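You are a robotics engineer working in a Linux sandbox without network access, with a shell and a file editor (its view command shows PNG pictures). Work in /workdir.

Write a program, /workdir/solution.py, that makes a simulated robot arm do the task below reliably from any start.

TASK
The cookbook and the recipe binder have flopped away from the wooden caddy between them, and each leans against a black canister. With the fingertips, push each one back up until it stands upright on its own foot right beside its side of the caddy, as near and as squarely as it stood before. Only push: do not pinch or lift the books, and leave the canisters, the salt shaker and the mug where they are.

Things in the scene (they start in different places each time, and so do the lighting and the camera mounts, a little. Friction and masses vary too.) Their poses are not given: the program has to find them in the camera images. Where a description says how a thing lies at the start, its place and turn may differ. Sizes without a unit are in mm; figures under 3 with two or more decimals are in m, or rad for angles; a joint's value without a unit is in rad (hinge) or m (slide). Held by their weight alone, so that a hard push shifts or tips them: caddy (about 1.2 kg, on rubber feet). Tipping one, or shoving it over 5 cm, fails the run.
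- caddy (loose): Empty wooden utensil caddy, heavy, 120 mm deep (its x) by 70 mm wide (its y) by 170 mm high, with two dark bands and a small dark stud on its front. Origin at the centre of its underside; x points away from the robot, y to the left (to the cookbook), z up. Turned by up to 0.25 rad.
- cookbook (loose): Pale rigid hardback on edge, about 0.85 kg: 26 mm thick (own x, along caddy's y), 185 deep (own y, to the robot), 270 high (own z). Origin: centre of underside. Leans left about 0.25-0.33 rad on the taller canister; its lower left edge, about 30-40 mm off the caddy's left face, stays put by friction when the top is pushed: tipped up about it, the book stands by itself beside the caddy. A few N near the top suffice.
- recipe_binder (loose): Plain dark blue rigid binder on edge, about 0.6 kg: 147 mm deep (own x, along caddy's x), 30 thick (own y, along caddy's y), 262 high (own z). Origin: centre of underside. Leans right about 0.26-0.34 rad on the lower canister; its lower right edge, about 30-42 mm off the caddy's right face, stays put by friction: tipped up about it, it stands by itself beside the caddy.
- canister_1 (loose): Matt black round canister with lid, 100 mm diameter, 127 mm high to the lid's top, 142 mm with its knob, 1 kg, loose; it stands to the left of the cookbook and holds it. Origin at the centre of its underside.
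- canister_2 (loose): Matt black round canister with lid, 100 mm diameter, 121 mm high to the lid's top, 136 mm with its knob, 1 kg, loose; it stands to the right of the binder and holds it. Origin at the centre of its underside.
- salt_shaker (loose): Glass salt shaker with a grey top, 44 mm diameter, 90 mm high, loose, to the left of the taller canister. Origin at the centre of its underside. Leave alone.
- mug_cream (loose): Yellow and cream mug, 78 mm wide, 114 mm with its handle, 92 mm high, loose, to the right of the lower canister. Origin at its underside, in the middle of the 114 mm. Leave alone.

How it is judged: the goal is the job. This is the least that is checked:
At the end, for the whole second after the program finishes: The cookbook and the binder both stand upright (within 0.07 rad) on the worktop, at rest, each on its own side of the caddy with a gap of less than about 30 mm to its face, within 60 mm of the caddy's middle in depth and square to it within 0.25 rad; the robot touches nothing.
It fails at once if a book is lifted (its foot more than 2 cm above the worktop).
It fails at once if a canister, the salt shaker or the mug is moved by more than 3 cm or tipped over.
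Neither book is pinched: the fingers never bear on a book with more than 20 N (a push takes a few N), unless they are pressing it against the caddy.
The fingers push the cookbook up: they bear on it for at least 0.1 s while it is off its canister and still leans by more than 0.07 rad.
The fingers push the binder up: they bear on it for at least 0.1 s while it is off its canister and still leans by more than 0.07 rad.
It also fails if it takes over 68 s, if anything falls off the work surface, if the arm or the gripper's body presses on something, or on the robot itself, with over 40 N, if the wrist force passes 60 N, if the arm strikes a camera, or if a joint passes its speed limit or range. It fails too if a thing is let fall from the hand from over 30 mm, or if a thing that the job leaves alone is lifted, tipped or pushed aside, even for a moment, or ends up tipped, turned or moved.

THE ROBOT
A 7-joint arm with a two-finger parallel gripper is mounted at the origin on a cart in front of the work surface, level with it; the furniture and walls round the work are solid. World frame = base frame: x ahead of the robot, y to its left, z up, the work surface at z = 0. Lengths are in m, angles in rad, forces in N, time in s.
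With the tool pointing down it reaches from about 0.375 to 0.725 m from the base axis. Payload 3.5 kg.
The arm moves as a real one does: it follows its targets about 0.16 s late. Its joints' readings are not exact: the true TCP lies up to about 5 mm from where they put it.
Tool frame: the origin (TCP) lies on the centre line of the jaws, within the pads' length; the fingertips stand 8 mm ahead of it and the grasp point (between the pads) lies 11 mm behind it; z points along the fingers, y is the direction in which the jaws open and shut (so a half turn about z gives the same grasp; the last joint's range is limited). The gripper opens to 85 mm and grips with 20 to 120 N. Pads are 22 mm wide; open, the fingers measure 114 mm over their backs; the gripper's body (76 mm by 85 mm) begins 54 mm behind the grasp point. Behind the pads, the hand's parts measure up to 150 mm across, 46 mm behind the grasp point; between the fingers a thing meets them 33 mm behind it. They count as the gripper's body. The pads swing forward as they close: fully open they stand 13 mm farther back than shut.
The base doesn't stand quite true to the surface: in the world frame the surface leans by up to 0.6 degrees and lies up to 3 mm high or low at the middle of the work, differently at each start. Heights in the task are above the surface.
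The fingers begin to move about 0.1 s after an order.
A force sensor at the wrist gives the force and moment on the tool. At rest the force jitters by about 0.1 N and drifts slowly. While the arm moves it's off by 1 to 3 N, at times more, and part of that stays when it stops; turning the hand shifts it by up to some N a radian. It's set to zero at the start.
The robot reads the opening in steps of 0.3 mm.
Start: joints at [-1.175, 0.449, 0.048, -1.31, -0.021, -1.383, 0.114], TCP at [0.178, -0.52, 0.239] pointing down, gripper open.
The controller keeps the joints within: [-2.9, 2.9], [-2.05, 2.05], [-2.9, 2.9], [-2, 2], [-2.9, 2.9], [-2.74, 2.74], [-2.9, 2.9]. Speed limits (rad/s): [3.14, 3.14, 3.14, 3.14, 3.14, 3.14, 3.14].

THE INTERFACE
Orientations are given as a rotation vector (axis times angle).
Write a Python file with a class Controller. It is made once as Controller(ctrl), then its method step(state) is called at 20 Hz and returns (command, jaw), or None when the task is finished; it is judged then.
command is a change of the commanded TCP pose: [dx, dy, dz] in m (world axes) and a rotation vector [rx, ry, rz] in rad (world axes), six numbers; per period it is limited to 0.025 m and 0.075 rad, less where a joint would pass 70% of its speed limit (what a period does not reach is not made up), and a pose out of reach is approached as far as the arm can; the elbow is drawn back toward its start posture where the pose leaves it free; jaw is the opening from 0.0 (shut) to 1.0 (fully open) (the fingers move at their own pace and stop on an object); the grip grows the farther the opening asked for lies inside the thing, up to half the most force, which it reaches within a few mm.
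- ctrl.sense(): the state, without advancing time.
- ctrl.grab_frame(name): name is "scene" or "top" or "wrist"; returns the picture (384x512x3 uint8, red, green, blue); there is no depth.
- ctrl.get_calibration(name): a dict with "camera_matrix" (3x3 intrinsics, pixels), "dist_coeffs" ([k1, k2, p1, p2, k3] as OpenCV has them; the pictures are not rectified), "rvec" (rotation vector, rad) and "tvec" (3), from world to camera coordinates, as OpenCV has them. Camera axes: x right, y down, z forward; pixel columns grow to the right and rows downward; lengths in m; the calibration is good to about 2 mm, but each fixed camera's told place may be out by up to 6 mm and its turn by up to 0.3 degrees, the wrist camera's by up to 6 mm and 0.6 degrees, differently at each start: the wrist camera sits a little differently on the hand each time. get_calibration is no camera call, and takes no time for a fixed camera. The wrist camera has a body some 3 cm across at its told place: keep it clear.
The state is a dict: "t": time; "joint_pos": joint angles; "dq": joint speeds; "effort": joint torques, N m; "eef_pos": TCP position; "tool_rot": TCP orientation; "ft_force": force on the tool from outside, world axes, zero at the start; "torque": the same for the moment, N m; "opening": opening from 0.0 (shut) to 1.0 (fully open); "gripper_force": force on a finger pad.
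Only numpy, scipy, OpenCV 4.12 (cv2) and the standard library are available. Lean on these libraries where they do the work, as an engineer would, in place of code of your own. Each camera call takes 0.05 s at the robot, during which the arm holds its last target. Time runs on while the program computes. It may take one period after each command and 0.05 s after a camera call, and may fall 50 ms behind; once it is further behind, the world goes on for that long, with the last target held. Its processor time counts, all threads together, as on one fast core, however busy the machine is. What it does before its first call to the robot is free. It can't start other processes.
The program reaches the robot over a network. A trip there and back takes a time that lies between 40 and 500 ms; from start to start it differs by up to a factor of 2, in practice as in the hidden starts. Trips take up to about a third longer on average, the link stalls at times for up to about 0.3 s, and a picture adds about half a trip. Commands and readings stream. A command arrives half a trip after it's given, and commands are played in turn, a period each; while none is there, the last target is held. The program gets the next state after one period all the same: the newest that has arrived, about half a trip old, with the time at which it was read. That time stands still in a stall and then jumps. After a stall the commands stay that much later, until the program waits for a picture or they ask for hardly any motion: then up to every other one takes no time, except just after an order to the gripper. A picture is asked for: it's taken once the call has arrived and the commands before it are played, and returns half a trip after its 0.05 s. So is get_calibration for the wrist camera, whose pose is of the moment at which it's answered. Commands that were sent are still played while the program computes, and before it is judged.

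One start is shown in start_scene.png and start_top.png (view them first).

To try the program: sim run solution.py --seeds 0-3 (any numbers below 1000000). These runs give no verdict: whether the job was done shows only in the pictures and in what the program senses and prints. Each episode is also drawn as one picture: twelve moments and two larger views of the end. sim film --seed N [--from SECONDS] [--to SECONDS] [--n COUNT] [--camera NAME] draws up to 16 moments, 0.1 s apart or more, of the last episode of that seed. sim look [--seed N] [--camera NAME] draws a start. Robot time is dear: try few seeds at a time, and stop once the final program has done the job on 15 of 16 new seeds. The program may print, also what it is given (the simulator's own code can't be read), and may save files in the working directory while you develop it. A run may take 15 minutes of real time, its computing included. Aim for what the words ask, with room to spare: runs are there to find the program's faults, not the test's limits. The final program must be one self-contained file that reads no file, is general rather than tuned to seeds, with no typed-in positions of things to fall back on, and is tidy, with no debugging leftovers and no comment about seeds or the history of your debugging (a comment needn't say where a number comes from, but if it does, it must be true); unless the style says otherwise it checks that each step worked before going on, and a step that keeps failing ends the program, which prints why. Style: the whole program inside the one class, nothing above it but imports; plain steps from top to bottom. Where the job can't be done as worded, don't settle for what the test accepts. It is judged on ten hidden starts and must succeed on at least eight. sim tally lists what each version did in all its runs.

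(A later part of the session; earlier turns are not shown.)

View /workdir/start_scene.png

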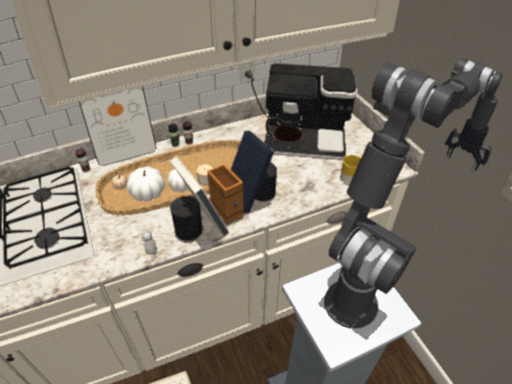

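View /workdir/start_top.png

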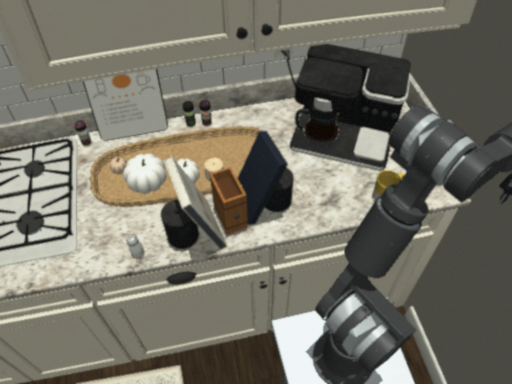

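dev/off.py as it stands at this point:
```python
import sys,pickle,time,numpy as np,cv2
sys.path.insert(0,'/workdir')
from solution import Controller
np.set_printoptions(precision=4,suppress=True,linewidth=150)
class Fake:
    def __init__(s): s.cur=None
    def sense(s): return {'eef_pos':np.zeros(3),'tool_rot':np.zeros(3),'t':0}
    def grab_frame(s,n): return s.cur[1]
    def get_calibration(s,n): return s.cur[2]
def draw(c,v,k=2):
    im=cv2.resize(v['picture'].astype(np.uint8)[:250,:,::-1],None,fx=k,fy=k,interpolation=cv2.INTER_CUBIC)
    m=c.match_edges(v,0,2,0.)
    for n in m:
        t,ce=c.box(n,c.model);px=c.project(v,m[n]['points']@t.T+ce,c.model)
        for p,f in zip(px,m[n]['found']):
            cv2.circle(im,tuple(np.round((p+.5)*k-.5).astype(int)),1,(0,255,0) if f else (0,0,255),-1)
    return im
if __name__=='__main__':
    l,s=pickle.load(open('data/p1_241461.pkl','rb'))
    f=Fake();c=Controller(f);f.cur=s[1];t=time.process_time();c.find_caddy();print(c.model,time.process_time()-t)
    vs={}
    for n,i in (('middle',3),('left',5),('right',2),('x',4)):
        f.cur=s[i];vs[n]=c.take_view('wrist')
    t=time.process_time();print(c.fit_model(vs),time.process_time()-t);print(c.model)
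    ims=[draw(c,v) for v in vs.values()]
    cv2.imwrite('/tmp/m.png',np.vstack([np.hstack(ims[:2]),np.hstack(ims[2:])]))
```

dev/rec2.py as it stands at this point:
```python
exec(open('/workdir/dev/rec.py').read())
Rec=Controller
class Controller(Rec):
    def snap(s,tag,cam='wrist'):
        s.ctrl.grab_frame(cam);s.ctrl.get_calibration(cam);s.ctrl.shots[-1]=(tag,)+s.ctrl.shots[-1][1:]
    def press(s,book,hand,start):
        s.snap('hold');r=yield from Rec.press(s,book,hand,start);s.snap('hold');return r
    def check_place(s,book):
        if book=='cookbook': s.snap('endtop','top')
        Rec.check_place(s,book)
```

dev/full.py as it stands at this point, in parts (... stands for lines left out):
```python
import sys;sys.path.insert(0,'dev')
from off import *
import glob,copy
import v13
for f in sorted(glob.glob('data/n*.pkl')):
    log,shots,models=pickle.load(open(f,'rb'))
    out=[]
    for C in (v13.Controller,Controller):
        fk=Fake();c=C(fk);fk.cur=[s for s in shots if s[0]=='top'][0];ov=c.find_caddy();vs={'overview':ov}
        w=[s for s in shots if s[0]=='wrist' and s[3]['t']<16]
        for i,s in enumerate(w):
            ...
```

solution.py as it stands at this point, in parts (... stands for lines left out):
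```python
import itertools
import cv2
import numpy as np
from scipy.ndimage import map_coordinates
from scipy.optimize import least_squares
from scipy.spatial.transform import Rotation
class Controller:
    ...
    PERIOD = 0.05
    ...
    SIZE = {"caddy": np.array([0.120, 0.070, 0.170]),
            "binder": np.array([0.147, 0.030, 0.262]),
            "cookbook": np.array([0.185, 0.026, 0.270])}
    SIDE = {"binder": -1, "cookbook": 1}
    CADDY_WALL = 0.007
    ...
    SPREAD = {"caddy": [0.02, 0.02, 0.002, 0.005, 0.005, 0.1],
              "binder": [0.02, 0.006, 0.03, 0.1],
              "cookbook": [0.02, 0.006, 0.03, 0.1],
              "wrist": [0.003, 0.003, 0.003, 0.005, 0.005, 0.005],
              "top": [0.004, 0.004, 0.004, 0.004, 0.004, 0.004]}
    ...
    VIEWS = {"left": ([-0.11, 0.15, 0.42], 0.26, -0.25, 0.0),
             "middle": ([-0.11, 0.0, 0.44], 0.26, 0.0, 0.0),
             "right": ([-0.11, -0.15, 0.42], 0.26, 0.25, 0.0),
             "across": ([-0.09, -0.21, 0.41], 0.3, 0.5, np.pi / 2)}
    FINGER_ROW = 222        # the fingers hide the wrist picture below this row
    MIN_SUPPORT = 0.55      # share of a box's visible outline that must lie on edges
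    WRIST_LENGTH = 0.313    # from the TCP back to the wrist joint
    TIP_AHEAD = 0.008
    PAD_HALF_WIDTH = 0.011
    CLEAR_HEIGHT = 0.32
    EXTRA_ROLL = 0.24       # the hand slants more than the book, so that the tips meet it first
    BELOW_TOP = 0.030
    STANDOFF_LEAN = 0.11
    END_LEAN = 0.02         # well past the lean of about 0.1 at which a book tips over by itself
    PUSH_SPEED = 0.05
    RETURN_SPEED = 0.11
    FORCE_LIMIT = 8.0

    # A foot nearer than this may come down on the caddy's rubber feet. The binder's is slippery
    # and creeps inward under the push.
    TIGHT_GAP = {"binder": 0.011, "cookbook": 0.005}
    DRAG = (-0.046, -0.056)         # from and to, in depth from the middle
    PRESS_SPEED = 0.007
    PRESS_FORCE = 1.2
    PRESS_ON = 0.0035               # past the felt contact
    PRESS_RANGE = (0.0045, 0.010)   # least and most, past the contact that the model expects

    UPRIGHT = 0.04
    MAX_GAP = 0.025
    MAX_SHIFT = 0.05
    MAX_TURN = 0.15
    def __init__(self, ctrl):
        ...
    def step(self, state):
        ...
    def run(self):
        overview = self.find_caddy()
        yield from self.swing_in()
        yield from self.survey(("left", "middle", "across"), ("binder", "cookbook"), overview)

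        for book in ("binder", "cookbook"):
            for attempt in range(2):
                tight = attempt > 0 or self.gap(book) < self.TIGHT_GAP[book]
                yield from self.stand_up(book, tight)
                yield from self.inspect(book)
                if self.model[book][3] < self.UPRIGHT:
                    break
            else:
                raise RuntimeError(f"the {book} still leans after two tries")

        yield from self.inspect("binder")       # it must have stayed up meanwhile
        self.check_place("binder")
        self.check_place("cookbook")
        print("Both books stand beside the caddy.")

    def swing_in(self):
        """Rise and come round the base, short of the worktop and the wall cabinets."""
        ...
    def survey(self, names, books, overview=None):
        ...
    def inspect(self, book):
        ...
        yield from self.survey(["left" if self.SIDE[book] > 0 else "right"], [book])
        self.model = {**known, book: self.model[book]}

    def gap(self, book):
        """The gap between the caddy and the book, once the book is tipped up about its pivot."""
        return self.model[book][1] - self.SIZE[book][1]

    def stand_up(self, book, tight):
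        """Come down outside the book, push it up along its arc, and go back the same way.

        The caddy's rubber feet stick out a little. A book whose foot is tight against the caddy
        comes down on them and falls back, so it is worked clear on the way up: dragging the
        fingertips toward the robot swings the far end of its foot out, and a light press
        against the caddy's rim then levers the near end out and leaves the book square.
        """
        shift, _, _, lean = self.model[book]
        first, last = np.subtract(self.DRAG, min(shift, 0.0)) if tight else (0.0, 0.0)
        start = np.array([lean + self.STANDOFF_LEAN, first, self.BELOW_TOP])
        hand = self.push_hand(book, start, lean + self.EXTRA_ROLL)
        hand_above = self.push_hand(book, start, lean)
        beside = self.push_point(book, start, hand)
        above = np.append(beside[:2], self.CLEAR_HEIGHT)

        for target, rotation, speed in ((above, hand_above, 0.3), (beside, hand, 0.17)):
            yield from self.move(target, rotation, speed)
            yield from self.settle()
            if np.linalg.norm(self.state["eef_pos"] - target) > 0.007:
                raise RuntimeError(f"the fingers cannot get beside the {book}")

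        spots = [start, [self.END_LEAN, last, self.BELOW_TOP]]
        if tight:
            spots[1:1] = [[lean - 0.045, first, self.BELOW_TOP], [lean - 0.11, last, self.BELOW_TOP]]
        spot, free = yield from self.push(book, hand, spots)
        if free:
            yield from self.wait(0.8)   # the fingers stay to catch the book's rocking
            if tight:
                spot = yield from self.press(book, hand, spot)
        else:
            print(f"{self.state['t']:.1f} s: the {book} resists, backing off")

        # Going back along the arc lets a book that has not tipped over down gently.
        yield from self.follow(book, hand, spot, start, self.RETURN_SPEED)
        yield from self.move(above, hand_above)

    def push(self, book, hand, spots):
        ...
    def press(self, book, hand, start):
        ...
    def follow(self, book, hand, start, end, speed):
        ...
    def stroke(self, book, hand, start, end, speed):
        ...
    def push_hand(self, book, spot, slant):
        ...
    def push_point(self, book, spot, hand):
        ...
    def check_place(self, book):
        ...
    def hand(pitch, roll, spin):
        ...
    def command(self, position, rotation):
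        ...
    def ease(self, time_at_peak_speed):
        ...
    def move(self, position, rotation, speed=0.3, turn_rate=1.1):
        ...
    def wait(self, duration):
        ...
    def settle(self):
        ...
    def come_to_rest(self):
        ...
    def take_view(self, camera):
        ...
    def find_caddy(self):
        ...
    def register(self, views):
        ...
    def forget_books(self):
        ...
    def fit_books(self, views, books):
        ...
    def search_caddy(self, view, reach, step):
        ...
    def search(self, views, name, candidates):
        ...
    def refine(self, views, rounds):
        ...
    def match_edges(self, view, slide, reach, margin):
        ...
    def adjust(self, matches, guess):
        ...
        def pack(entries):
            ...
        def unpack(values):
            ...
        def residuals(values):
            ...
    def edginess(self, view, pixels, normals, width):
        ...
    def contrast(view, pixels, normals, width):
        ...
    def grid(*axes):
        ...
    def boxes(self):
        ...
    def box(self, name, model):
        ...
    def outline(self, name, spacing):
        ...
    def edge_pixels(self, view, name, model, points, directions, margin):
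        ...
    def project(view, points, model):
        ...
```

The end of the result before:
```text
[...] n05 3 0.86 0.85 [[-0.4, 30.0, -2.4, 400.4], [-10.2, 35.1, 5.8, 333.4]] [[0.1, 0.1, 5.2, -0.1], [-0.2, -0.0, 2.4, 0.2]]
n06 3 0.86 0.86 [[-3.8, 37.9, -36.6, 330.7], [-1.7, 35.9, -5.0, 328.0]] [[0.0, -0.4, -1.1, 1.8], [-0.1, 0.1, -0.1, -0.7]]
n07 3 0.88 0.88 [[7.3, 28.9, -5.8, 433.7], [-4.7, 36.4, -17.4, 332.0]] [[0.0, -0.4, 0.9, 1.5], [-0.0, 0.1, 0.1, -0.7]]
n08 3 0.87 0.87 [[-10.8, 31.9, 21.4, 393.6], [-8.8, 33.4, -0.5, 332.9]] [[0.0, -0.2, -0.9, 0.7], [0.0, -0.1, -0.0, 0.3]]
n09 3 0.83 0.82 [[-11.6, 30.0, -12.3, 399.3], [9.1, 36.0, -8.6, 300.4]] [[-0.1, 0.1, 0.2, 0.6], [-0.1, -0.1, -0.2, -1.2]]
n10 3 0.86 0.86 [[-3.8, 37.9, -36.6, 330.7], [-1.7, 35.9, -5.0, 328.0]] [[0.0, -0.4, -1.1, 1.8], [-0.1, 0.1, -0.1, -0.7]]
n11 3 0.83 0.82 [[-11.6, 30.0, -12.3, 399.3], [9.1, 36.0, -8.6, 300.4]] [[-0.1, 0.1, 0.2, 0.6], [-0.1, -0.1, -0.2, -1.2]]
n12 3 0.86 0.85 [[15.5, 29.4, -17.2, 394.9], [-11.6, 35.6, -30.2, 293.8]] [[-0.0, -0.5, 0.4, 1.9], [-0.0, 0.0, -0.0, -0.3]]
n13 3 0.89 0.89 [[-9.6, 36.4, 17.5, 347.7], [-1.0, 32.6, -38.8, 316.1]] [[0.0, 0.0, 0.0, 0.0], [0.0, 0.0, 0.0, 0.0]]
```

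```bash
cd /workdir && cat > dev/retry.py <<'E'
exec(open('/workdir/dev/rec.py').read())
Controller.TIGHT_GAP={'binder':-1,'cookbook':0.005}
E
sim run dev/retry.py --seeds 13
```

```text
seed 13: ran (47.48 s, 2.73 s of it while the program computed)
  peaks (forces smoothed over 0.04 s; joint_speed as a share of its limit): {'wrist_N': 3.55, 'joint_speed': 0.61}
  printed:
    {'wrist': [3.7, 0.8, -0.4, 2.4, -0.6, 7.4], 'top': [-1.3, 0.0, 1.2, 0.2, -1.2, 0.2], 'caddy': [532.7, 200.4, 2.1, 4.0, 0.2, 13.1], 'binder': [15.5, 29.4, -17.2, 394.9], 'cookbook': [-11.6, 35.6, -30.2, 293.8]}
    11.2 s: binder leans 0.395 rad with a gap of -1 mm; cookbook leans 0.294 rad with a gap of 10 mm; edge support 0.85
    {'wrist': [4.1, 0.8, 1.1, 2.0, -0.6, 7.5], 'top': [-1.3, 0.0, 1.2, 0.2, -1.2, 0.2], 'caddy': [533.0, 200.4, 1.4, 4.7, 0.3, 15.3], 'binder': [17.3, 30.1, 6.6, 504.2]}
    26.4 s: binder leans 0.504 rad with a gap of 0 mm; edge support 0.64
    39.4 s: pressed the binder on by 11 mm; the caddy was felt
    {'wrist': [4.3, 0.7, 1.7, 2.2, -0.2, 7.5], 'top': [-1.3, 0.0, 1.2, 0.2, -1.2, 0.2], 'caddy': [533.7, 200.9, 1.1, 4.7, -0.0, 9.9], 'binder': [16.8, 30.9, -7.9, 396.3]}
    45.4 s: binder leans 0.396 rad with a gap of 1 mm; edge support 0.93
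    Stopped at 45.4 s: the binder still leans after two tries
    qmin [-1.18 -0.13 -0.39 -1.69 -0.59 -1.9  -2.14] qmax [ 0.7   0.47  0.7  -1.01  0.79 -1.01  1.11]
    data/n14_233983.pkl
seed 13 drawn, picture: /workdir/pics/film_27_13.png
1 run
```

```bash
cd /workdir && cat > dev/chk.py <<'E'
import sys;sys.path.insert(0,'dev')
from off import *
import copy
log,shots,models=pickle.load(open('data/n14_233983.pkl','rb'))
w=[s for s in shots if s[0]=='wrist'];ims=[]
for s,m in zip(w[3:],models[1:]):
    fk=Fake();c=Controller(fk);c.model=m;fk.cur=s;ims.append(draw(c,c.take_view('wrist'),2))
cv2.imwrite('/tmp/m.png',np.vstack(ims))
E
python3 dev/chk.py
```

View /tmp/m.png

View /workdir/pics/film_27_13.png

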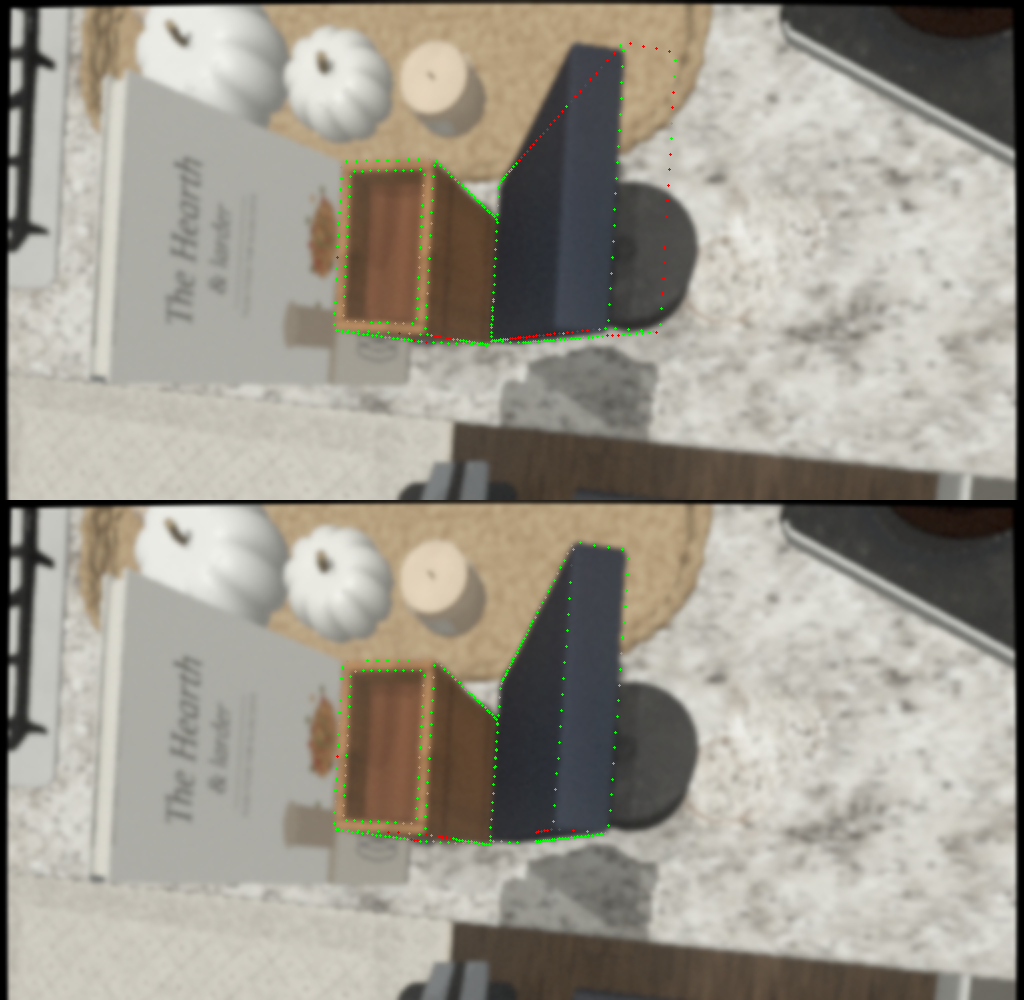

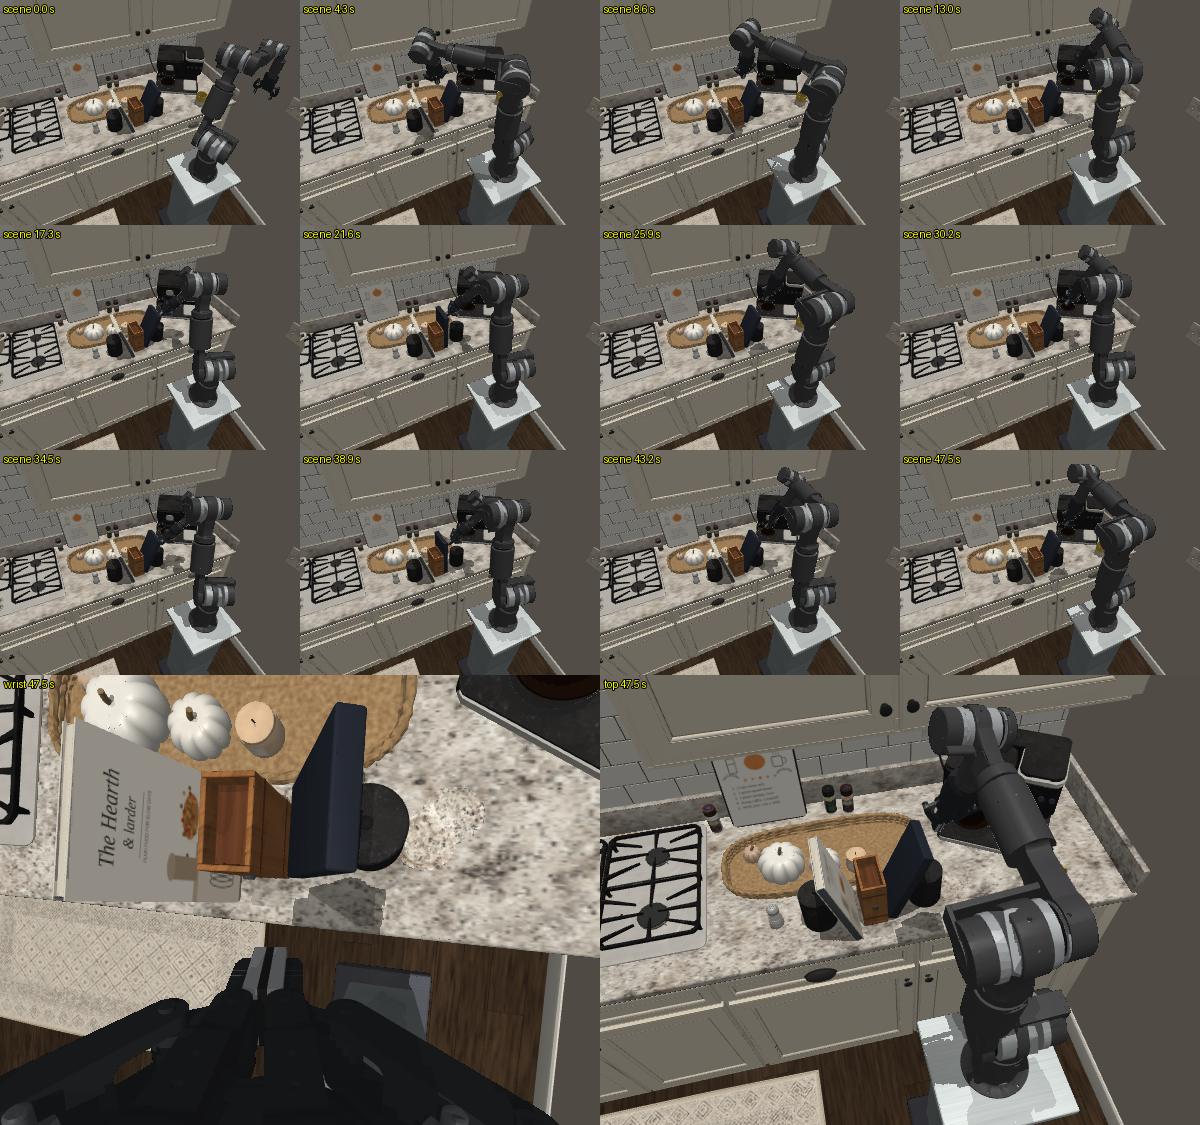

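```bash
cd /workdir && cat dev/phys.py; echo ------; cat dev/expbase.py; echo -----; cat dev/exp3.py; echo -----; cat dev/exp4.py; echo -----; cat dev/exp5.py; python3 -c "import mujoco" 
```

```bash
cd /workdir && cat > dev/single5.py <<'E'
import sys;sys.path.insert(0,'dev')
from off import *
import glob,copy
def mk(off,w1,w2,bands):
    class C(Controller):
        def search(self, views, name, candidates,w=2.0):
            points, directions = self.outline(name, 0.03)
            model = {**self.model, name: candidates}
            scores = 0.0;n=0
            for view in views:
                pixels, normals, seen = self.edge_pixels(view, name, model, points, directions, 0.005)
                scores += ((self.edginess(view, pixels, normals, w) - off) * seen).sum(1)
            self.model[name] = candidates[scores.argmax()]
            return scores
        def fit_books(self, views, books):
            self.forget_books()
            square = self.grid(np.arange(-0.02, 0.56, 0.012),np.linspace(-0.036, 0.036, 13), np.linspace(0.028, 0.048, 6),[0.0])[:,[1,2,3,0]]
            nearby = self.grid([-0.003, 0.0, 0.003], np.linspace(-0.006, 0.006, 5),
                               np.linspace(-0.12, 0.12, 9), np.linspace(-0.04, 0.04, 9))
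            for book in books:
                seeds=[]
                for band in np.array_split(square,bands):
                    self.search(views.values(), book, band,w1);seeds.append(self.model[book])
                self.search(views.values(), book, np.vstack([s+nearby for s in seeds]),w2)
            return self.refine(views, ((3, 4, 0.005), (0, 3, 0.005), (0, 2, 0.0)))
    return C
cases=[]
for f in sorted(glob.glob('data/n*.pkl')):
    log,shots,models=pickle.load(open(f,'rb'))
    base={'wrist':np.zeros(6),'top':np.zeros(6),**{k:v for k,v in models[0].items() if k in('caddy','wrist','top')}}
    w=[s for s in shots if s[0]=='wrist']
    for i,s in enumerate(w):
        dy=s[3]['eef_pos'][1]-base['caddy'][1]
        ref=models[0 if s[3]['t']<16 or 'n14' in f else 1]
        for book in ('cookbook','binder'):
            own=dy*(1 if book=='cookbook' else -1)
            if own>-.05: cases.append((f[5:8],book,round(own,2),base,s,ref[book]))
def job(p):
    bad=[];sups=[];t=time.process_time()
    for f,book,own,base,s,ref in cases:
        fk=Fake();c=mk(*p)(fk);c.model=copy.deepcopy(base);fk.cur=s
        sup=c.fit_books({0:c.take_view('wrist')},[book])
        if abs(c.model[book][3]-ref[3])>.06: bad.append((f,book,float(own),round(float(ref[3]),2),round(float(c.model[book][3]),2),round(float(sup),2)))
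        else: sups.append(sup)
    return p,round((time.process_time()-t)/len(cases),2),bad,np.sort(sups)[:6].round(2)
import multiprocessing as mp
cv2.setNumThreads(1)
with mp.Pool(4) as P:
    for r in P.imap(job,[(.5,2,2,1),(.5,4,2,1),(.5,3,3,1),(.5,4,3,1),(.5,2,2,6),(.5,3,2,6),(.5,3,3,6),(.55,4,3,1)]): print(*r,flush=True)
E
OMP_NUM_THREADS=1 OPENBLAS_NUM_THREADS=1 python3 dev/single5.py
```

```text
"""My own rough model of the binder; caddy frame, binder on -y."""
import numpy as np
from scipy.spatial.transform import Rotation as R
np.set_printoptions(precision=3,suppress=True,linewidth=200)
L,T,H=.147,.03,.262
def cross(a,b): return np.stack([a[...,1]*b[...,2]-a[...,2]*b[...,1],a[...,2]*b[...,0]-a[...,0]*b[...,2],a[...,0]*b[...,1]-a[...,1]*b[...,0]],-1)
def simulate(P,keys,verbose=False):
    """keys: list of (lean,along,below,duration), entries arrays over variants"""
    N=len(P['mu']);m=.6;I=m/12*np.array([T*T+H*H,L*L+H*H,L*L+T*T])
    th=np.arctan((P['can']-P['d'])/.121);Rm=R.from_euler('x',th).as_matrix()
    piv=np.c_[P['shift'],-.035-P['d'],np.zeros(N)]
    c=piv+Rm@np.array([0,T/2,H/2]);v=np.zeros((N,3));w=v.copy()
    can=np.c_[P['shift']*0,-.035-P['can'],np.full(N,.121)]
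    def fp(k):
        a,al,b=k;s=H-b
        return piv+P['err']+np.c_[al,-s*np.sin(a),s*np.cos(a)]
    K=[np.array([np.broadcast_to(x(th) if callable(x) else x,N) for x in k[:3]],float) for k in keys]
    corners=np.array([[x*L/2,y*T/2,-H/2] for x in(-1,1) for y in(-1,1)])
    mus=np.c_[np.tile(P['mu'][:,None],4),np.tile(P['muw'][:,None],2),np.tile(P['mur'][:,None],2),np.tile(P['muw'][:,None],3),P['muf']]
    S=np.zeros((N,12,3));dt=5e-4;kk=1e4;cd=25;prev=fp(K[0]);out=[];tip=np.zeros(N);Z=np.array([0,0,1.])
    X=np.array([-.06,.06,-.049,.049]);ontop=np.zeros((N,2),bool)
    for i in range(len(keys)):
        n=int(keys[i][3]/dt);a=K[max(i-1,0)];b=K[i]
        for j in range(n):
            u=(j+1)/n;u=u*u*(3-2*u);f=fp(a+u*(b-a));vf=(f-prev)/dt;prev=f
            pts=np.zeros((N,12,3));nr=np.zeros((N,12,3));pen=np.zeros((N,12))
            cw=c[:,None]+corners@Rm.transpose(0,2,1);pts[:,:4]=cw;nr[:,:4,2]=1;pen[:,:4]=-cw[...,2]
            e0,e1=cw[:,1],cw[:,3];t=np.clip((X-e0[:,:1])/(e1[:,:1]-e0[:,:1]),0,1);ep=e0[:,None]+t[...,None]*(e1-e0)[:,None]
            pts[:,4:8]=ep;nr[:,4:6,1]=-1;pen[:,4:6]=ep[:,:2,1]+.035
            pz=.0033-ep[:,2:,2];py=ep[:,2:,1]+.035+P['p'][:,None];top=pz<py
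            pen[:,6:8]=np.minimum(pz,py);nr[:,6:8,2]=top;nr[:,6:8,1]=-1.*~top
            pts[:,8]=[-.06,-.035,.17];pts[:,9]=[.06,-.035,.17];pts[:,10]=can;pts[:,11]=f
            loc=(pts[:,8:]-c[:,None])@Rm;ny=Rm[:,:,1]
            nr[:,8:10]=-ny[:,None];nr[:,10:]=ny[:,None];pen[:,8:10]=T/2-loc[:,:2,1];pen[:,10:]=loc[:,2:,1]+T/2
            pen[:,11]*=(abs(loc[:,3,0])<L/2+.005)&(loc[:,3,2]<H/2)
            r=pts-c[:,None];vp=v[:,None]+cross(w[:,None],r);vp[:,11]-=vf
            vn=(vp*nr).sum(-1);fn=np.maximum(kk*pen-cd*vn,0)*(pen>0)
            fn[:,8:10]*=np.minimum(1,P['nmax']/(fn[:,8:10].sum(1)+1e-9))[:,None]
            vt=vp-vn[...,None]*nr;S-=kk*vt*dt;S-=(S*nr).sum(-1)[...,None]*nr;lim=mus*fn
            S*=np.minimum(1,lim/(np.linalg.norm(S,axis=-1)+1e-12))[...,None]
            ft=S-10*vt;ft*=np.minimum(1,lim/(np.linalg.norm(ft,axis=-1)+1e-12))[...,None]
            F=fn[...,None]*nr+ft
            v+=(F.sum(1)/m-9.81*Z)*dt;tq=cross(r,F).sum(1)
            w+=(Rm@((tq[:,None]@Rm)[:,0]/I)[...,None])[...,0]*dt;c+=v*dt
            Rm=Rm+cross(w[:,None]*dt,Rm.transpose(0,2,1)).transpose(0,2,1)
            if j%50==0: Rm=R.from_matrix(Rm).as_matrix()
        e=R.from_matrix(Rm).as_euler('xyz');pv=c+Rm@np.array([0,-T/2,-H/2])
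        out.append(np.c_[(pv[:,0]-P['shift'])*1000,(-pv[:,1]-.035)*1000,e[:,2],e[:,0],fn[:,11]])
    return np.array(out)
def params(N,**kw):
    P=dict(mu=.28,muw=.4,mur=1.,muf=1.,p=.002,d=.0285,can=.083,shift=0.,nmax=4.);P.update(kw)
    P={k:np.broadcast_to(v,N).astype(float) for k,v in P.items() if k!='err'};P['err']=np.broadcast_to(kw.get('err',0.),(N,3));return P
if __name__=='__main__':
    mu=np.array([.15,.2,.25,.3,.4,.6]);P=params(6,mu=mu,shift=-.005,err=[0,-.002,0])
    ks=[(.54,-.045,.032,.3),(.39,-.045,.032,1),(.28,-.058,.032,1.5),(.12,-.058,.032,1),(.02,-.058,.032,1),(.02,-.058,.032,.8),(-.02,-.058,.022,1.),(-.045,-.058,.010,1.),(.05,-.058,.015,1.),(.3,-.058,.025,1.)]
    o=simulate(P,ks)
    for i,m in enumerate(mu): print(m);print(o[:,i])
------
exec(open('/workdir/dev/rec.py').read())
Rec=Controller
from scipy.spatial.transform import Rotation as R
class Exp(Rec):
    def snap(s,tag='walk'):
        s.ctrl.grab_frame('wrist');s.ctrl.get_calibration('wrist');s.ctrl.shots[-1]=(tag,)+s.ctrl.shots[-1][1:]
    def pt(s,lean,along,below,hand,book='binder'):
        side=s.SIDE[book];_,T,H=s.SIZE[book]
        t,c=s.box(book,{**s.model,book:np.append(s.model[book][:3],lean)})
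        return c+t@[along,side*T/2,H/2-below]-hand.apply([-side*.011,0,.008])
    def path(s,hand,pts):
        """pts: (lean,along,below,duration)"""
        for b in pts:
            a=s.cur;b,T=np.array(b[:3]),b[3];F=[]
            for sh in s.ease(T/1.5):
                yield s.command(s.pt(*(a+sh*(b-a)),hand),hand);F.append(s.state['ft_force']-s.f0)
            s.cur=b
            for i in range(8): yield np.zeros(6);F.append(s.state['ft_force']-s.f0)
            F=np.array(F);s.snap()
            print(round(s.state['t'],1),b,'y',F[6::4,1].round(1).tolist(),'z',F[6::4,2].round(1).tolist(),'x',F[6::4,0].round(1).tolist())
    def go(s,pitch,start,pts):
        lean=s.model['binder'][3]
        hand=R.from_euler('z',s.model['caddy'][5])*s.hand(pitch,lean+.24,np.pi/2)
        st=s.pt(*start,hand);ab=np.append(st[:2],.31)
        yield from s.move(ab,hand,speed=.35);yield from s.move(st,hand,speed=.15);yield from s.settle()
        s.f0=s.state['ft_force'];s.cur=np.array(start);s.snap()
        yield from s.path(hand,pts)
        yield from s.move(np.append(s.position[:2],.31),hand)
-----
exec(open('/workdir/dev/rec.py').read())
Rec=Controller
from scipy.spatial.transform import Rotation as R
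class Controller(Rec):
    def snap(s,tag):
        s.ctrl.grab_frame('wrist');s.ctrl.get_calibration('wrist');s.ctrl.shots[-1]=(tag,)+s.ctrl.shots[-1][1:]
    def walked(s,book,end,sw):
        L=s.SIZE[book][0]
        return s.model[book]+[0,sw/2,s.SIDE[book]*end*sw/L,-sw/.26]
    def run(s):
        s.find_caddy()
        yield from s.swing_in()
        yield from s.survey(("middle","left","right"))
        book='binder';L,T,H=s.SIZE[book]
        for end,pitch in ((-1,.1),(1,.3)):
            hand=R.from_euler('z',s.model['caddy'][5])*s.hand(pitch,.45,np.pi/2)
            def pt(sw):
                t,c=s.box(book,{**s.model,book:s.walked(book,end,sw)})
                return c+t@[end*L/2,-.003,H/2]+[end*.008,0,0]-hand.apply([0,0,-.008])
            d=pt(.01)-pt(0);print('dir',d);d/=np.linalg.norm(d);c0=pt(0)
            st=c0+[end*.02,0,0];ab=np.append(st[:2],.30)
            yield from s.move(ab,hand,speed=.35);yield from s.move(st,hand,speed=.15);yield from s.settle()
            s.snap('walk');f0=s.state['ft_force']
            for k in (-.003,0,.003,.006,.009):
                yield from s.move(c0+d*k,hand,speed=.02);yield from s.come_to_rest();s.snap('walk')
                print(round(s.state['t'],1),k,(s.state['ft_force']-f0).round(1),((s.state['eef_pos']-s.position)*1000).round(1))
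            yield from s.move(s.position+[end*.02,0,0],hand,speed=.04);yield from s.come_to_rest();s.snap('walk')
            yield from s.move(np.append(s.position[:2],.30),hand)
            yield from s.survey(('middle',))
        yield from s.push_up(book,.02)
        yield from s.survey(('middle',))
        for p,a in (([.42,.3,.45],.55),([.45,.3,.37],.85)):
            yield from s.move(p,s.hand(a,0,np.pi/2));yield from s.settle();s.snap('cab')
-----
exec(open('/workdir/dev/expbase.py').read())
class Controller(Exp):
    def run(s):
        s.find_caddy()
        s.model={k:np.array(v) for k,v in {'caddy': [0.5193, 0.0899, -0.002, 0.0029, -0.0022, 0.015], 'binder': [-0.005, 0.030, -0.005, 0.4358], 'cookbook': [-0.0048, 0.0381, 0.0005, 0.2974], 'mount': [0.001, 0.0019, 0.0019, -0.0004, -0.0032, 0.0043]}.items()}
        yield from s.move([.40,-.2,.36],s.hand(.1,.4,.3),speed=.35)
        yield from s.go(.15,(.54,0,.032),[(.02,0,.032,3),(-.02,0,.022,1.5),(-.045,0,.010,1.5),(.05,0,.015,1.),(.2,0,.025,1.),(.54,0,.03,1.5)])
        yield from s.go(.05,(.54,-.045,.032),[(.39,-.045,.032,1),(.28,-.058,.032,1.5),(.02,-.058,.032,2),(-.02,-.058,.022,1.5),(-.045,-.058,.010,1.5),(.05,-.058,.015,1.),(.2,-.058,.025,1.),(.54,-.058,.03,1.5)])
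        yield from s.survey(('middle',))
-----
exec(open('/workdir/dev/expbase.py').read())
class Controller(Exp):
    def run(s):
        s.find_caddy()
        yield from s.swing_in()
        yield from s.survey(("middle","left","right"))
        a=s.model['binder'][3];s.model['binder'][2]=0
        hand=R.from_euler('z',s.model['caddy'][5])*s.hand(.1,a+.24,np.pi/2)
        start=(a+.11,-.047,.032)
        st=s.pt(*start,hand);ab=np.append(st[:2],.31)
        yield from s.move(ab,hand,speed=.35);yield from s.move(st,hand,speed=.15);yield from s.settle()
        s.f0=s.state['ft_force'];s.cur=np.array(start);s.snap()
        for D in (.007,.016):
            e=-.047-D
            yield from s.path(hand,[(a-.04,-.047,.032,1),(a-.10,e,.032,1.3),(.02,e,.032,2)])
            if abs(s.state['ft_force']-s.f0)[1]>-1:
                yield from s.path(hand,[(-.045,e,.012,2.5),(.1,e,.02,1),(a+.11,-.047,.032,2)])
        yield from s.move(ab,hand)
```

```text
(0.5, 2, 2, 1) 0.24 [('n02', 'cookbook', 0.01, 0.33, 0.24, 0.62), ('n14', 'binder', 0.15, 0.39, 0.5, 0.64)] [0.61 0.63 0.68 0.74 0.79 0.79]
(0.5, 4, 2, 1) 0.25 [('n01', 'binder', -0.0, 0.4, 0.49, 0.68), ('n02', 'cookbook', 0.01, 0.33, -0.07, 0.64), ('n02', 'binder', 0.0, -0.02, 0.16, 0.68), ('n03', 'cookbook', 0.0, 0.32, 0.22, 0.58), ('n07', 'binder', 0.21, 0.43, 0.54, 0.65), ('n14', 'binder', 0.15, 0.39, 0.5, 0.64)] [0.61 0.63 0.68 0.72 0.73 0.76]
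(0.5, 3, 3, 1) 0.24 [('n00', 'cookbook', 0.15, 0.29, 0.36, 0.83), ('n01', 'binder', -0.0, 0.4, 0.49, 0.68), ('n02', 'binder', 0.0, -0.02, 0.05, 0.75), ('n14', 'binder', 0.15, 0.39, 0.51, 0.62)] [0.62 0.63 0.63 0.68 0.77 0.77]
(0.5, 4, 3, 1) 0.25 [('n00', 'cookbook', 0.15, 0.29, 0.36, 0.83), ('n01', 'binder', -0.0, 0.4, 0.49, 0.68), ('n02', 'cookbook', 0.01, 0.33, -0.07, 0.64), ('n02', 'binder', 0.0, -0.02, 0.16, 0.68), ('n03', 'cookbook', 0.0, 0.32, 0.22, 0.58), ('n07', 'binder', 0.21, 0.43, 0.54, 0.63), ('n14', 'binder', 0.15, 0.39, 0.51, 0.62)] [0.56 0.58 0.62 0.63 0.67 0.68]
(0.5, 2, 2, 6) 0.43 [('n02', 'cookbook', 0.01, 0.33, -0.07, 0.64), ('n09', 'cookbook', -0.0, 0.3, 0.2, 0.75), ('n11', 'cookbook', -0.0, 0.3, 0.2, 0.75)] [0.61 0.63 0.74 0.79 0.79 0.79]
(0.5, 3, 2, 6) 0.44 [('n02', 'cookbook', 0.01, 0.33, -0.07, 0.64), ('n09', 'cookbook', -0.0, 0.3, 0.2, 0.75), ('n11', 'cookbook', -0.0, 0.3, 0.2, 0.75)] [0.61 0.63 0.68 0.74 0.79 0.79]
(0.5, 3, 3, 6) 0.43 [('n00', 'cookbook', 0.15, 0.29, 0.36, 0.83), ('n02', 'cookbook', 0.01, 0.33, -0.07, 0.64), ('n02', 'binder', 0.0, -0.02, 0.16, 0.7), ('n07', 'binder', 0.21, 0.43, 0.54, 0.63), ('n09', 'cookbook', -0.0, 0.3, 0.2, 0.75), ('n11', 'cookbook', -0.0, 0.3, 0.2, 0.75), ('n12', 'cookbook', 0.15, 0.29, -0.04, 0.63), ('n14', 'cookbook', 0.15, 0.29, -0.04, 0.64)] [0.62 0.63 0.77 0.77 0.78 0.79]
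(0.55, 4, 3, 1) 0.24 [('n00', 'cookbook', 0.15, 0.29, 0.36, 0.83), ('n01', 'binder', -0.0, 0.4, 0.49, 0.68), ('n02', 'cookbook', 0.01, 0.33, -0.07, 0.64), ('n02', 'binder', 0.0, -0.02, 0.05, 0.75), ('n03', 'cookbook', 0.0, 0.32, 0.22, 0.58), ('n07', 'binder', 0.21, 0.43, 0.54, 0.63)] [0.56 0.58 0.62 0.63 0.67 0.68]
```

```bash
cd /workdir && cat > dev/mc.py <<'E'
import sys;sys.path.insert(0,'dev')
from phys import *
import multiprocessing as mp
N=60;rng=np.random.default_rng(0)
mu=np.repeat([.17,.22,.27,.32,.40],12)
shift=rng.uniform(-.016,.016,N)
P=params(N,mu=mu,shift=shift,err=np.c_[rng.normal(0,.002,N),rng.normal(0,.0012,N),rng.normal(0,.002,N)],nmax=2.7,muf=rng.uniform(.8,1.2,N),muw=rng.uniform(.3,.5,N),d=rng.uniform(.0285,.031,N),can=rng.uniform(.076,.086,N))
s=np.minimum(shift,0)
def cur(D,pen=.007,a0=-.046,l0=.045,l1=.11,end=None):
    f=a0-s;l=f-D;e=l if end is None else end-s
    return [(lambda t:t+.11,f,.03,.2),(lambda t:t-l0,f,.03,1.1),(lambda t:t-l1,l,.03,.9),(.02,e,.03,2),(.02,e,.03,.6),(-pen/.24,e,.012,1.7),(-pen/.24,e,.012,.3),(.2,e,.02,.7),(.2,e,.02,.8)]
def two(D,D2,pen=.007):
    f=-.046-s;l=f-D;g=.04;h=g+D2
    return [(lambda t:t+.11,f,.03,.2),(lambda t:t-.045,f,.03,1.1),(lambda t:t-.11,l,.03,.9),(lambda t:t+.1,l,.03,.8),(lambda t:t+.1,g,.03,.5),(lambda t:t-.07,g,.03,1),(lambda t:t-.14,h,.03,.9),(.02,h,.03,2),(.02,h,.03,.6),(-pen/.24,h,.012,1.7),(-pen/.24,h,.012,.3),(.2,h,.02,.7),(.2,h,.02,.8)]
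V={'nodrag':cur(0),'cur':cur(.01),'d16':cur(.016,a0=-.042),'d22':cur(.022,a0=-.036),'pen10':cur(.01,.010),'two':two(.01,.01),'two2':two(.01,.018),'late':cur(.01,l0=.15,l1=.22)}
def job(k):
    o=simulate(P,V[k]);e=o[-1];ok=abs(e[:,3])<.03
    near=e[:,1]-30-abs(e[:,2])*49
    return k,ok.reshape(5,12).sum(1),'minfoot',np.median(near.reshape(5,12),1).round(1),'yaw',np.median(e[:,2].reshape(5,12),1).round(3),'maxyaw',abs(e[:,2]).max().round(2)
with mp.Pool(4) as p:
    for r in p.imap(job,V): print(*r,flush=True)
E
nproc; time OMP_NUM_THREADS=1 OPENBLAS_NUM_THREADS=1 python3 dev/mc.py
```

```text
4
nodrag [0 0 0 0 0] minfoot [-0.2 -0.2 -0.2 -0.1 -0. ] yaw [-0. -0. -0. -0. -0.] maxyaw 0.01
cur [0 0 0 0 0] minfoot [ 0.6 -0.2  0.2  0.1 -0. ] yaw [-0.051 -0.038 -0.033 -0.002 -0.001] maxyaw 0.1
d16 [2 0 0 0 0] minfoot [ 2.1 -0.2  0.3  0.1 -0. ] yaw [-0.028 -0.049 -0.042 -0.002 -0.001] maxyaw 0.14
d22 [1 1 1 0 0] minfoot [15.8 -0.2  0.2  0.1 -0. ] yaw [-0.031 -0.024 -0.029 -0.002 -0.001] maxyaw 0.13
pen10 [0 0 0 0 0] minfoot [ 0.6 -0.2  0.2  0.1 -0. ] yaw [-0.048 -0.045 -0.037 -0.002 -0.001] maxyaw 0.1
two [0 0 0 0 0] minfoot [-0.1 -0.2  0.  -0.3 -0.2] yaw [ 0.045  0.001 -0.002  0.001  0.001] maxyaw 0.11
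two2 [2 0 0 0 0] minfoot [ 0.9 -0.2  0.1 -0.3 -0.2] yaw [ 0.07   0.005 -0.001  0.001  0.001] maxyaw 0.13
late [0 0 0 0 0] minfoot [-0.2 -0.2 -0.2 -0.1 -0. ] yaw [-0.001 -0.001 -0.001 -0.001 -0.001] maxyaw 0.01

real	0m13.037s
user	0m46.607s
sys	0m0.079s
```

```bash
cd /workdir && cat > dev/mc2.py <<'E'
exec(open('dev/mc.py').read().split("def job")[0])
o=simulate(P,V['cur'])
for i in (0,1,12,13,24): print(mu[i],shift[i],P['muf'][i]);print(o[:,i])
E
OMP_NUM_THREADS=1 python3 dev/mc2.py
```

```text
0.17 0.004382773994286538 1.0411395620964465
[[ 0.04  27.286 -0.     0.421  0.   ]
 [ 0.035 27.899 -0.001  0.366  1.027]
 [-2.731 34.045 -0.086  0.294  0.668]
 [-3.071 35.179 -0.083  0.007  0.095]
 [-3.072 35.179 -0.083  0.007  0.12 ]
 [-3.037 35.194 -0.082 -0.042  1.856]
 [-3.037 35.194 -0.082 -0.042  1.861]
 [-3.01  35.036 -0.084  0.188  0.399]
 [-3.014 35.035 -0.084  0.188  0.237]]
0.17 -0.00736682515955615 1.062048425596552
[[-0.142 27.145  0.001  0.431  0.   ]
 [-0.009 27.799 -0.001  0.374  1.048]
 [-2.829 33.217 -0.091  0.303  0.685]
 [-3.454 35.104 -0.102  0.015  0.166]
 [-3.454 35.104 -0.102  0.015  0.192]
 [-3.424 35.118 -0.101 -0.035  1.875]
 [-3.424 35.118 -0.101 -0.035  1.881]
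 [-3.375 34.963 -0.102  0.196  0.428]
 [-3.379 34.963 -0.102  0.196  0.265]]
0.22 0.011436936850802219 0.8347259488859577
[[ 0.206 27.572 -0.001  0.402  0.   ]
 [ 0.182 28.134 -0.     0.343  0.911]
 [-0.181 28.787 -0.001  0.276  0.639]
 [-0.347 29.953 -0.     0.016  0.461]
 [-0.347 29.953 -0.     0.016  0.483]
 [-0.381 29.996 -0.001 -0.033  1.894]
 [-0.381 29.996 -0.001 -0.033  1.9  ]
 [-0.345 29.796 -0.001  0.195  0.415]
 [-0.347 29.795 -0.     0.195  0.256]]
0.22 -0.014925261590225142 1.0833675027655465
[[-0.292 27.963  0.005  0.395  0.   ]
 [-0.139 28.217  0.     0.336  0.868]
 [-0.63  29.863 -0.024  0.268  0.597]
 [-1.113 31.239 -0.03   0.013  0.213]
 [-1.114 31.239 -0.03   0.013  0.236]
 [-1.402 31.641 -0.04  -0.036  1.852]
 [-1.404 31.643 -0.04  -0.036  1.856]
 [-1.277 31.35  -0.037  0.193  0.416]
 [-1.279 31.35  -0.037  0.193  0.254]]
0.27 0.0036923235674001242 0.8001202760427693
[[ 0.249 28.437 -0.01   0.386  0.   ]
 [ 0.209 28.682 -0.008  0.332  0.846]
 [ 0.106 29.069 -0.004  0.265  0.603]
 [ 0.099 29.943 -0.     0.02   0.475]
 [ 0.098 29.943 -0.     0.02   0.497]
 [ 0.053 29.991 -0.001 -0.029  1.913]
 [ 0.053 29.991 -0.001 -0.029  1.919]
 [ 0.095 29.781 -0.001  0.199  0.429]
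 [ 0.093 29.78  -0.001  0.199  0.27 ]]
```

```bash
cd /workdir && for p in "nmax=3.5" "nmax=4.5" "nmax=2.9,mur=.5"; do echo $p; sed "s/nmax=2.7/$p/" dev/mc.py > /tmp/mc.py; OMP_NUM_THREADS=1 OPENBLAS_NUM_THREADS=1 python3 /tmp/mc.py; done
```

```text
nmax=3.5
nodrag [0 0 0 0 0] minfoot [-0.2 -0.2 -0.2 -0.  -0. ] yaw [-0. -0. -0. -0. -0.] maxyaw 0.0
cur [0 0 0 0 0] minfoot [ 0.6 -0.2  0.2  0.4 -0.1] yaw [-0.02  -0.029 -0.031 -0.002 -0.001] maxyaw 0.09
d16 [2 0 0 0 0] minfoot [ 1.7 -0.2  0.3  0.5 -0.1] yaw [-0.021 -0.046 -0.043 -0.002 -0.001] maxyaw 0.14
d22 [1 1 1 0 0] minfoot [15.8 -0.2  0.3  0.3 -0.1] yaw [-0.028 -0.024 -0.032 -0.002 -0.001] maxyaw 0.1
pen10 [0 0 0 0 0] minfoot [ 0.6 -0.2  0.2  0.4 -0.1] yaw [-0.027 -0.033 -0.041 -0.002 -0.001] maxyaw 0.09
two [0 0 1 0 0] minfoot [-0.1 -0.2  0.1 -0.3 -0.2] yaw [ 0.039  0.001 -0.     0.001  0.001] maxyaw 0.1
two2 [3 0 1 0 0] minfoot [ 0.7 -0.2  0.1 -0.3 -0.2] yaw [0.039 0.004 0.001 0.001 0.001] maxyaw 0.13
late [0 0 0 0 0] minfoot [-0.2 -0.2 -0.2 -0.  -0.1] yaw [-0.001 -0.001 -0.001 -0.001 -0.001] maxyaw 0.01
nmax=4.5
nodrag [0 0 0 0 0] minfoot [-0.2 -0.2 -0.2 -0.  -0.2] yaw [-0.    -0.    -0.    -0.001 -0.001] maxyaw 0.02
cur [0 0 0 0 0] minfoot [ 0.6 -0.1  0.2  0.5 -0. ] yaw [-0.016 -0.019 -0.028 -0.003 -0.003] maxyaw 0.08
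d16 [2 0 1 0 0] minfoot [ 1.4 -0.1  0.3  0.5 -0.2] yaw [-0.014 -0.028 -0.035 -0.003 -0.004] maxyaw 0.11
d22 [1 1 1 0 0] minfoot [15.8 -0.1  0.3  0.4 -0.2] yaw [-0.018 -0.022 -0.03  -0.003 -0.004] maxyaw 0.1
pen10 [0 0 1 0 0] minfoot [ 0.5 -0.1  0.5  0.5 -0.1] yaw [-0.02  -0.021 -0.038 -0.003 -0.003] maxyaw 0.08
two [0 0 5 0 0] minfoot [-0.1 -0.2  0.4 -0.2 -0.2] yaw [0.027 0.001 0.002 0.001 0.002] maxyaw 0.08
two2 [2 0 4 0 1] minfoot [ 0.6 -0.2  0.4 -0.3 -0.2] yaw [0.041 0.004 0.002 0.002 0.002] maxyaw 0.12
late [0 0 0 0 0] minfoot [-0.2 -0.2 -0.2 -0.  -0. ] yaw [-0.001 -0.001 -0.001 -0.002 -0.003] maxyaw 0.05
nmax=2.9,mur=.5
nodrag [0 0 0 0 0] minfoot [-0.2 -0.2 -0.2 -0.1 -0. ] yaw [-0.    -0.    -0.    -0.002 -0.004] maxyaw 0.04
cur [0 0 1 1 0] minfoot [ 0.6 -0.2  0.2  0.5 -0. ] yaw [-0.031 -0.04  -0.034 -0.004 -0.01 ] maxyaw 0.1
d16 [3 1 1 0 0] minfoot [ 3.3 -0.2  0.3  0.5 -0.1] yaw [-0.027 -0.049 -0.058 -0.005 -0.011] maxyaw 0.13
d22 [1 2 2 0 0] minfoot [15.8 -0.2  0.2  0.5 -0.1] yaw [-0.03  -0.034 -0.043 -0.005 -0.011] maxyaw 0.12
pen10 [0 0 0 0 0] minfoot [ 0.7 -0.2  0.3  0.5  0.2] yaw [-0.039 -0.047 -0.042 -0.004 -0.012] maxyaw 0.1
two [0 0 4 0 0] minfoot [-0.1 -0.2  0.7 -0.2 -0.2] yaw [0.045 0.002 0.003 0.004 0.001] maxyaw 0.11
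two2 [2 0 5 2 1] minfoot [ 0.9 -0.1  1.  -0.2 -0.2] yaw [0.065 0.004 0.017 0.008 0.002] maxyaw 0.13
late [0 0 0 1 0] minfoot [-0.2 -0.2 -0.2 -0.1 -0. ] yaw [-0.001 -0.003 -0.001 -0.005 -0.01 ] maxyaw 0.07
```

```bash
cd /workdir && python3 - <<'E'
s=open('solution.py').read()
def rep(a,b):
    global s
    assert s.count(a)==1,a
    s=s.replace(a,b)
rep("""    DRAG = (-0.046, -0.056)         # from and to, in depth from the middle
""","""    DRAGS = (0.010, 0.015)          # at the first try and at the second
    DRAG_END = -0.056               # in depth from the middle
""")
rep("""            for attempt in range(2):
                tight = attempt > 0 or self.gap(book) < self.TIGHT_GAP[book]
                yield from self.stand_up(book, tight)
""","""            for attempt, drag in enumerate(self.DRAGS):
                tight = attempt > 0 or self.gap(book) < self.TIGHT_GAP[book]
                yield from self.stand_up(book, tight, drag)
""")
rep("""        yield from self.inspect("binder")       # it must have stayed up meanwhile
""","")
rep("def stand_up(self, book, tight):","def stand_up(self, book, tight, drag):")
rep("""        first, last = np.subtract(self.DRAG, min(shift, 0.0)) if tight else (0.0, 0.0)
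""","""        first = last = 0.0
        if tight:
            last = self.DRAG_END - min(shift, 0.0)      # stay within the caddy's depth
            first = last + drag
""")
rep("np.linspace(-0.12, 0.12, 9), np.linspace(-0.04, 0.04, 9))","np.linspace(-0.12, 0.12, 9), np.linspace(-0.14, 0.14, 29))")
open('solution.py','w').write(s)
E
cat > dev/single6.py <<'E'
src=open('dev/single5.py').read()
exec(src.split("import multiprocessing")[0])
mk=lambda *p:Controller
print(job(()))
E
OMP_NUM_THREADS=1 python3 dev/single6.py; python3 dev/full.py
```

```text
((), 0.33, [('n05', 'cookbook', -0.0, -0.0, -0.11, 0.62), ('n09', 'cookbook', -0.0, 0.3, 0.2, 0.75), ('n11', 'cookbook', -0.0, 0.3, 0.2, 0.75)], array([0.61, 0.61, 0.63, 0.68, 0.74, 0.79]))
n00 3 0.8 0.8 [[-0.2, 30.5, -12.5, 450.3], [-7.5, 29.5, -20.2, 361.4]] [[0.0, 0.0, 0.0, 0.0], [0.0, 0.0, 0.0, 0.0]]
n01 3 0.88 0.88 [[-7.4, 31.8, -42.3, 406.3], [-9.8, 35.8, 21.0, 340.1]] [[0.0, 0.0, 0.0, 0.0], [0.0, 0.0, 0.0, 0.0]]
n02 3 0.77 0.79 [[4.0, 29.4, -42.7, 400.5], [-6.1, 32.4, -5.0, 347.5]] [[0.0, -0.8, -0.4, 4.7], [-0.1, -1.4, 2.4, 4.9]]
n03 3 0.86 0.86 [[-8.4, 33.1, 30.7, 368.3], [-9.9, 35.2, 8.7, 318.6]] [[0.0, 0.0, 0.0, 0.0], [0.0, 0.0, 0.0, 0.0]]
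n04 3 0.85 0.85 [[9.2, 33.6, -70.8, 366.9], [-10.7, 34.1, -32.0, 337.1]] [[0.0, 0.0, 0.0, 0.0], [0.0, 0.0, 0.0, 0.0]]
n05 3 0.86 0.85 [[-0.4, 30.0, -2.4, 400.4], [-10.2, 35.1, 5.8, 333.4]] [[0.1, 0.1, 5.2, -0.1], [-0.2, -0.0, 2.4, 0.2]]
n06 3 0.86 0.86 [[-3.8, 37.9, -36.6, 330.7], [-1.7, 35.9, -5.0, 328.0]] [[0.0, -0.4, -1.1, 1.8], [-0.1, 0.1, -0.1, -0.7]]
n07 3 0.88 0.88 [[7.3, 28.9, -5.8, 433.7], [-4.7, 36.4, -17.4, 332.0]] [[0.0, -0.4, 0.9, 1.5], [-0.0, 0.1, 0.1, -0.7]]
n08 3 0.87 0.87 [[-10.8, 31.9, 21.4, 393.6], [-8.8, 33.4, -0.5, 332.9]] [[0.0, -0.2, -0.9, 0.7], [0.0, -0.1, -0.0, 0.3]]
n09 3 0.83 0.82 [[-11.6, 30.0, -12.3, 399.3], [9.1, 36.0, -8.6, 300.4]] [[-0.1, 0.1, 0.2, 0.6], [-0.1, -0.1, -0.2, -1.2]]
n10 3 0.86 0.86 [[-3.8, 37.9, -36.6, 330.7], [-1.7, 35.9, -5.0, 328.0]] [[0.0, -0.4, -1.1, 1.8], [-0.1, 0.1, -0.1, -0.7]]
n11 3 0.83 0.82 [[-11.6, 30.0, -12.3, 399.3], [9.1, 36.0, -8.6, 300.4]] [[-0.1, 0.1, 0.2, 0.6], [-0.1, -0.1, -0.2, -1.2]]
n12 3 0.86 0.85 [[15.5, 29.4, -17.2, 394.9], [-11.6, 35.6, -30.2, 293.8]] [[-0.0, -0.5, 0.4, 1.9], [-0.0, 0.0, -0.0, -0.3]]
n13 3 0.89 0.89 [[-9.6, 36.4, 17.5, 347.7], [-1.0, 32.6, -38.8, 316.1]] [[0.0, 0.0, 0.0, 0.0], [0.0, 0.0, 0.0, 0.0]]
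n14 3 0.86 0.85 [[15.5, 29.4, -17.2, 394.9], [-11.6, 35.6, -30.2, 293.8]] [[-0.0, -0.5, 0.4, 1.9], [-0.0, 0.0, -0.0, -0.3]]
```

```bash
cd /workdir && python3 - <<'E'
s=open('solution.py').read()
a="""            spots[1:1] = [[lean - 0.045, first, self.BELOW_TOP], [lean - 0.11, last, self.BELOW_TOP]]
"""
b="""            early, late = np.maximum(lean - np.array(self.DRAG_LEANS), self.END_LEAN)
            spots[1:1] = [[early, first, self.BELOW_TOP], [late, last, self.BELOW_TOP]]
"""
assert a in s
s=s.replace(a,b)
s=s.replace("""    DRAG_END = -0.056               # in depth from the middle
""","""    DRAG_END = -0.056               # in depth from the middle
    DRAG_LEANS = (0.045, 0.11)      # how far the book has risen when the drag starts and ends
""")
open('solution.py','w').write(s)
E
sim run dev/retry.py --seeds 13
```

```text
seed 13: ran (59.83 s, 3.25 s of it while the program computed)
  peaks (forces smoothed over 0.04 s; joint_speed as a share of its limit): {'wrist_N': 2.48, 'joint_speed': 0.61}
  printed:
    {'wrist': [3.7, 0.8, -0.4, 2.4, -0.6, 7.4], 'top': [-1.3, 0.0, 1.2, 0.2, -1.2, 0.2], 'caddy': [532.7, 200.4, 2.1, 4.0, 0.2, 13.1], 'binder': [15.5, 29.4, -17.2, 394.9], 'cookbook': [-11.6, 35.6, -30.2, 293.8]}
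    11.2 s: binder leans 0.395 rad with a gap of -1 mm; cookbook leans 0.294 rad with a gap of 10 mm; edge support 0.85
    {'wrist': [4.3, 0.7, 1.9, 1.8, -0.3, 7.6], 'top': [-1.3, 0.0, 1.2, 0.2, -1.2, 0.2], 'caddy': [533.3, 201.1, 1.0, 4.9, 0.3, 10.7], 'binder': [16.7, 31.3, -9.5, 393.2]}
    26.4 s: binder leans 0.393 rad with a gap of 1 mm; edge support 0.94
    38.4 s: pressed the binder on by 13 mm; the caddy was felt
    {'wrist': [4.0, 0.8, 0.7, 2.8, -0.4, 7.4], 'top': [-1.3, 0.0, 1.2, 0.2, -1.2, 0.2], 'caddy': [533.8, 199.5, 1.6, 4.4, -0.5, 12.7], 'binder': [13.9, 33.1, 1.5, -1.5]}
    44.1 s: binder leans -0.001 rad with a gap of 3 mm; edge support 0.84
    {'wrist': [3.8, 0.8, -0.9, 2.8, -0.5, 7.5], 'top': [-1.3, 0.0, 1.2, 0.2, -1.2, 0.2], 'caddy': [532.1, 200.6, 2.3, 4.0, -0.1, 16.5], 'cookbook': [-10.3, 35.9, -31.6, -0.3]}
    57.6 s: cookbook leans -0.000 rad with a gap of 10 mm; edge support 0.91
    binder: lean -0.001 rad, gap 3 mm, 14 mm off the middle, turned 0.001 rad
    cookbook: lean -0.000 rad, gap 10 mm, -10 mm off the middle, turned -0.032 rad
    Both books stand beside the caddy.
    qmin [-1.18 -0.13 -0.39 -1.68 -0.95 -1.9  -2.1 ] qmax [ 1.18  0.79  0.7  -0.84  0.79 -1.01  1.11]
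    data/n15_233983.pkl
seed 13 drawn, picture: /workdir/pics/film_28_13.png
1 run
```

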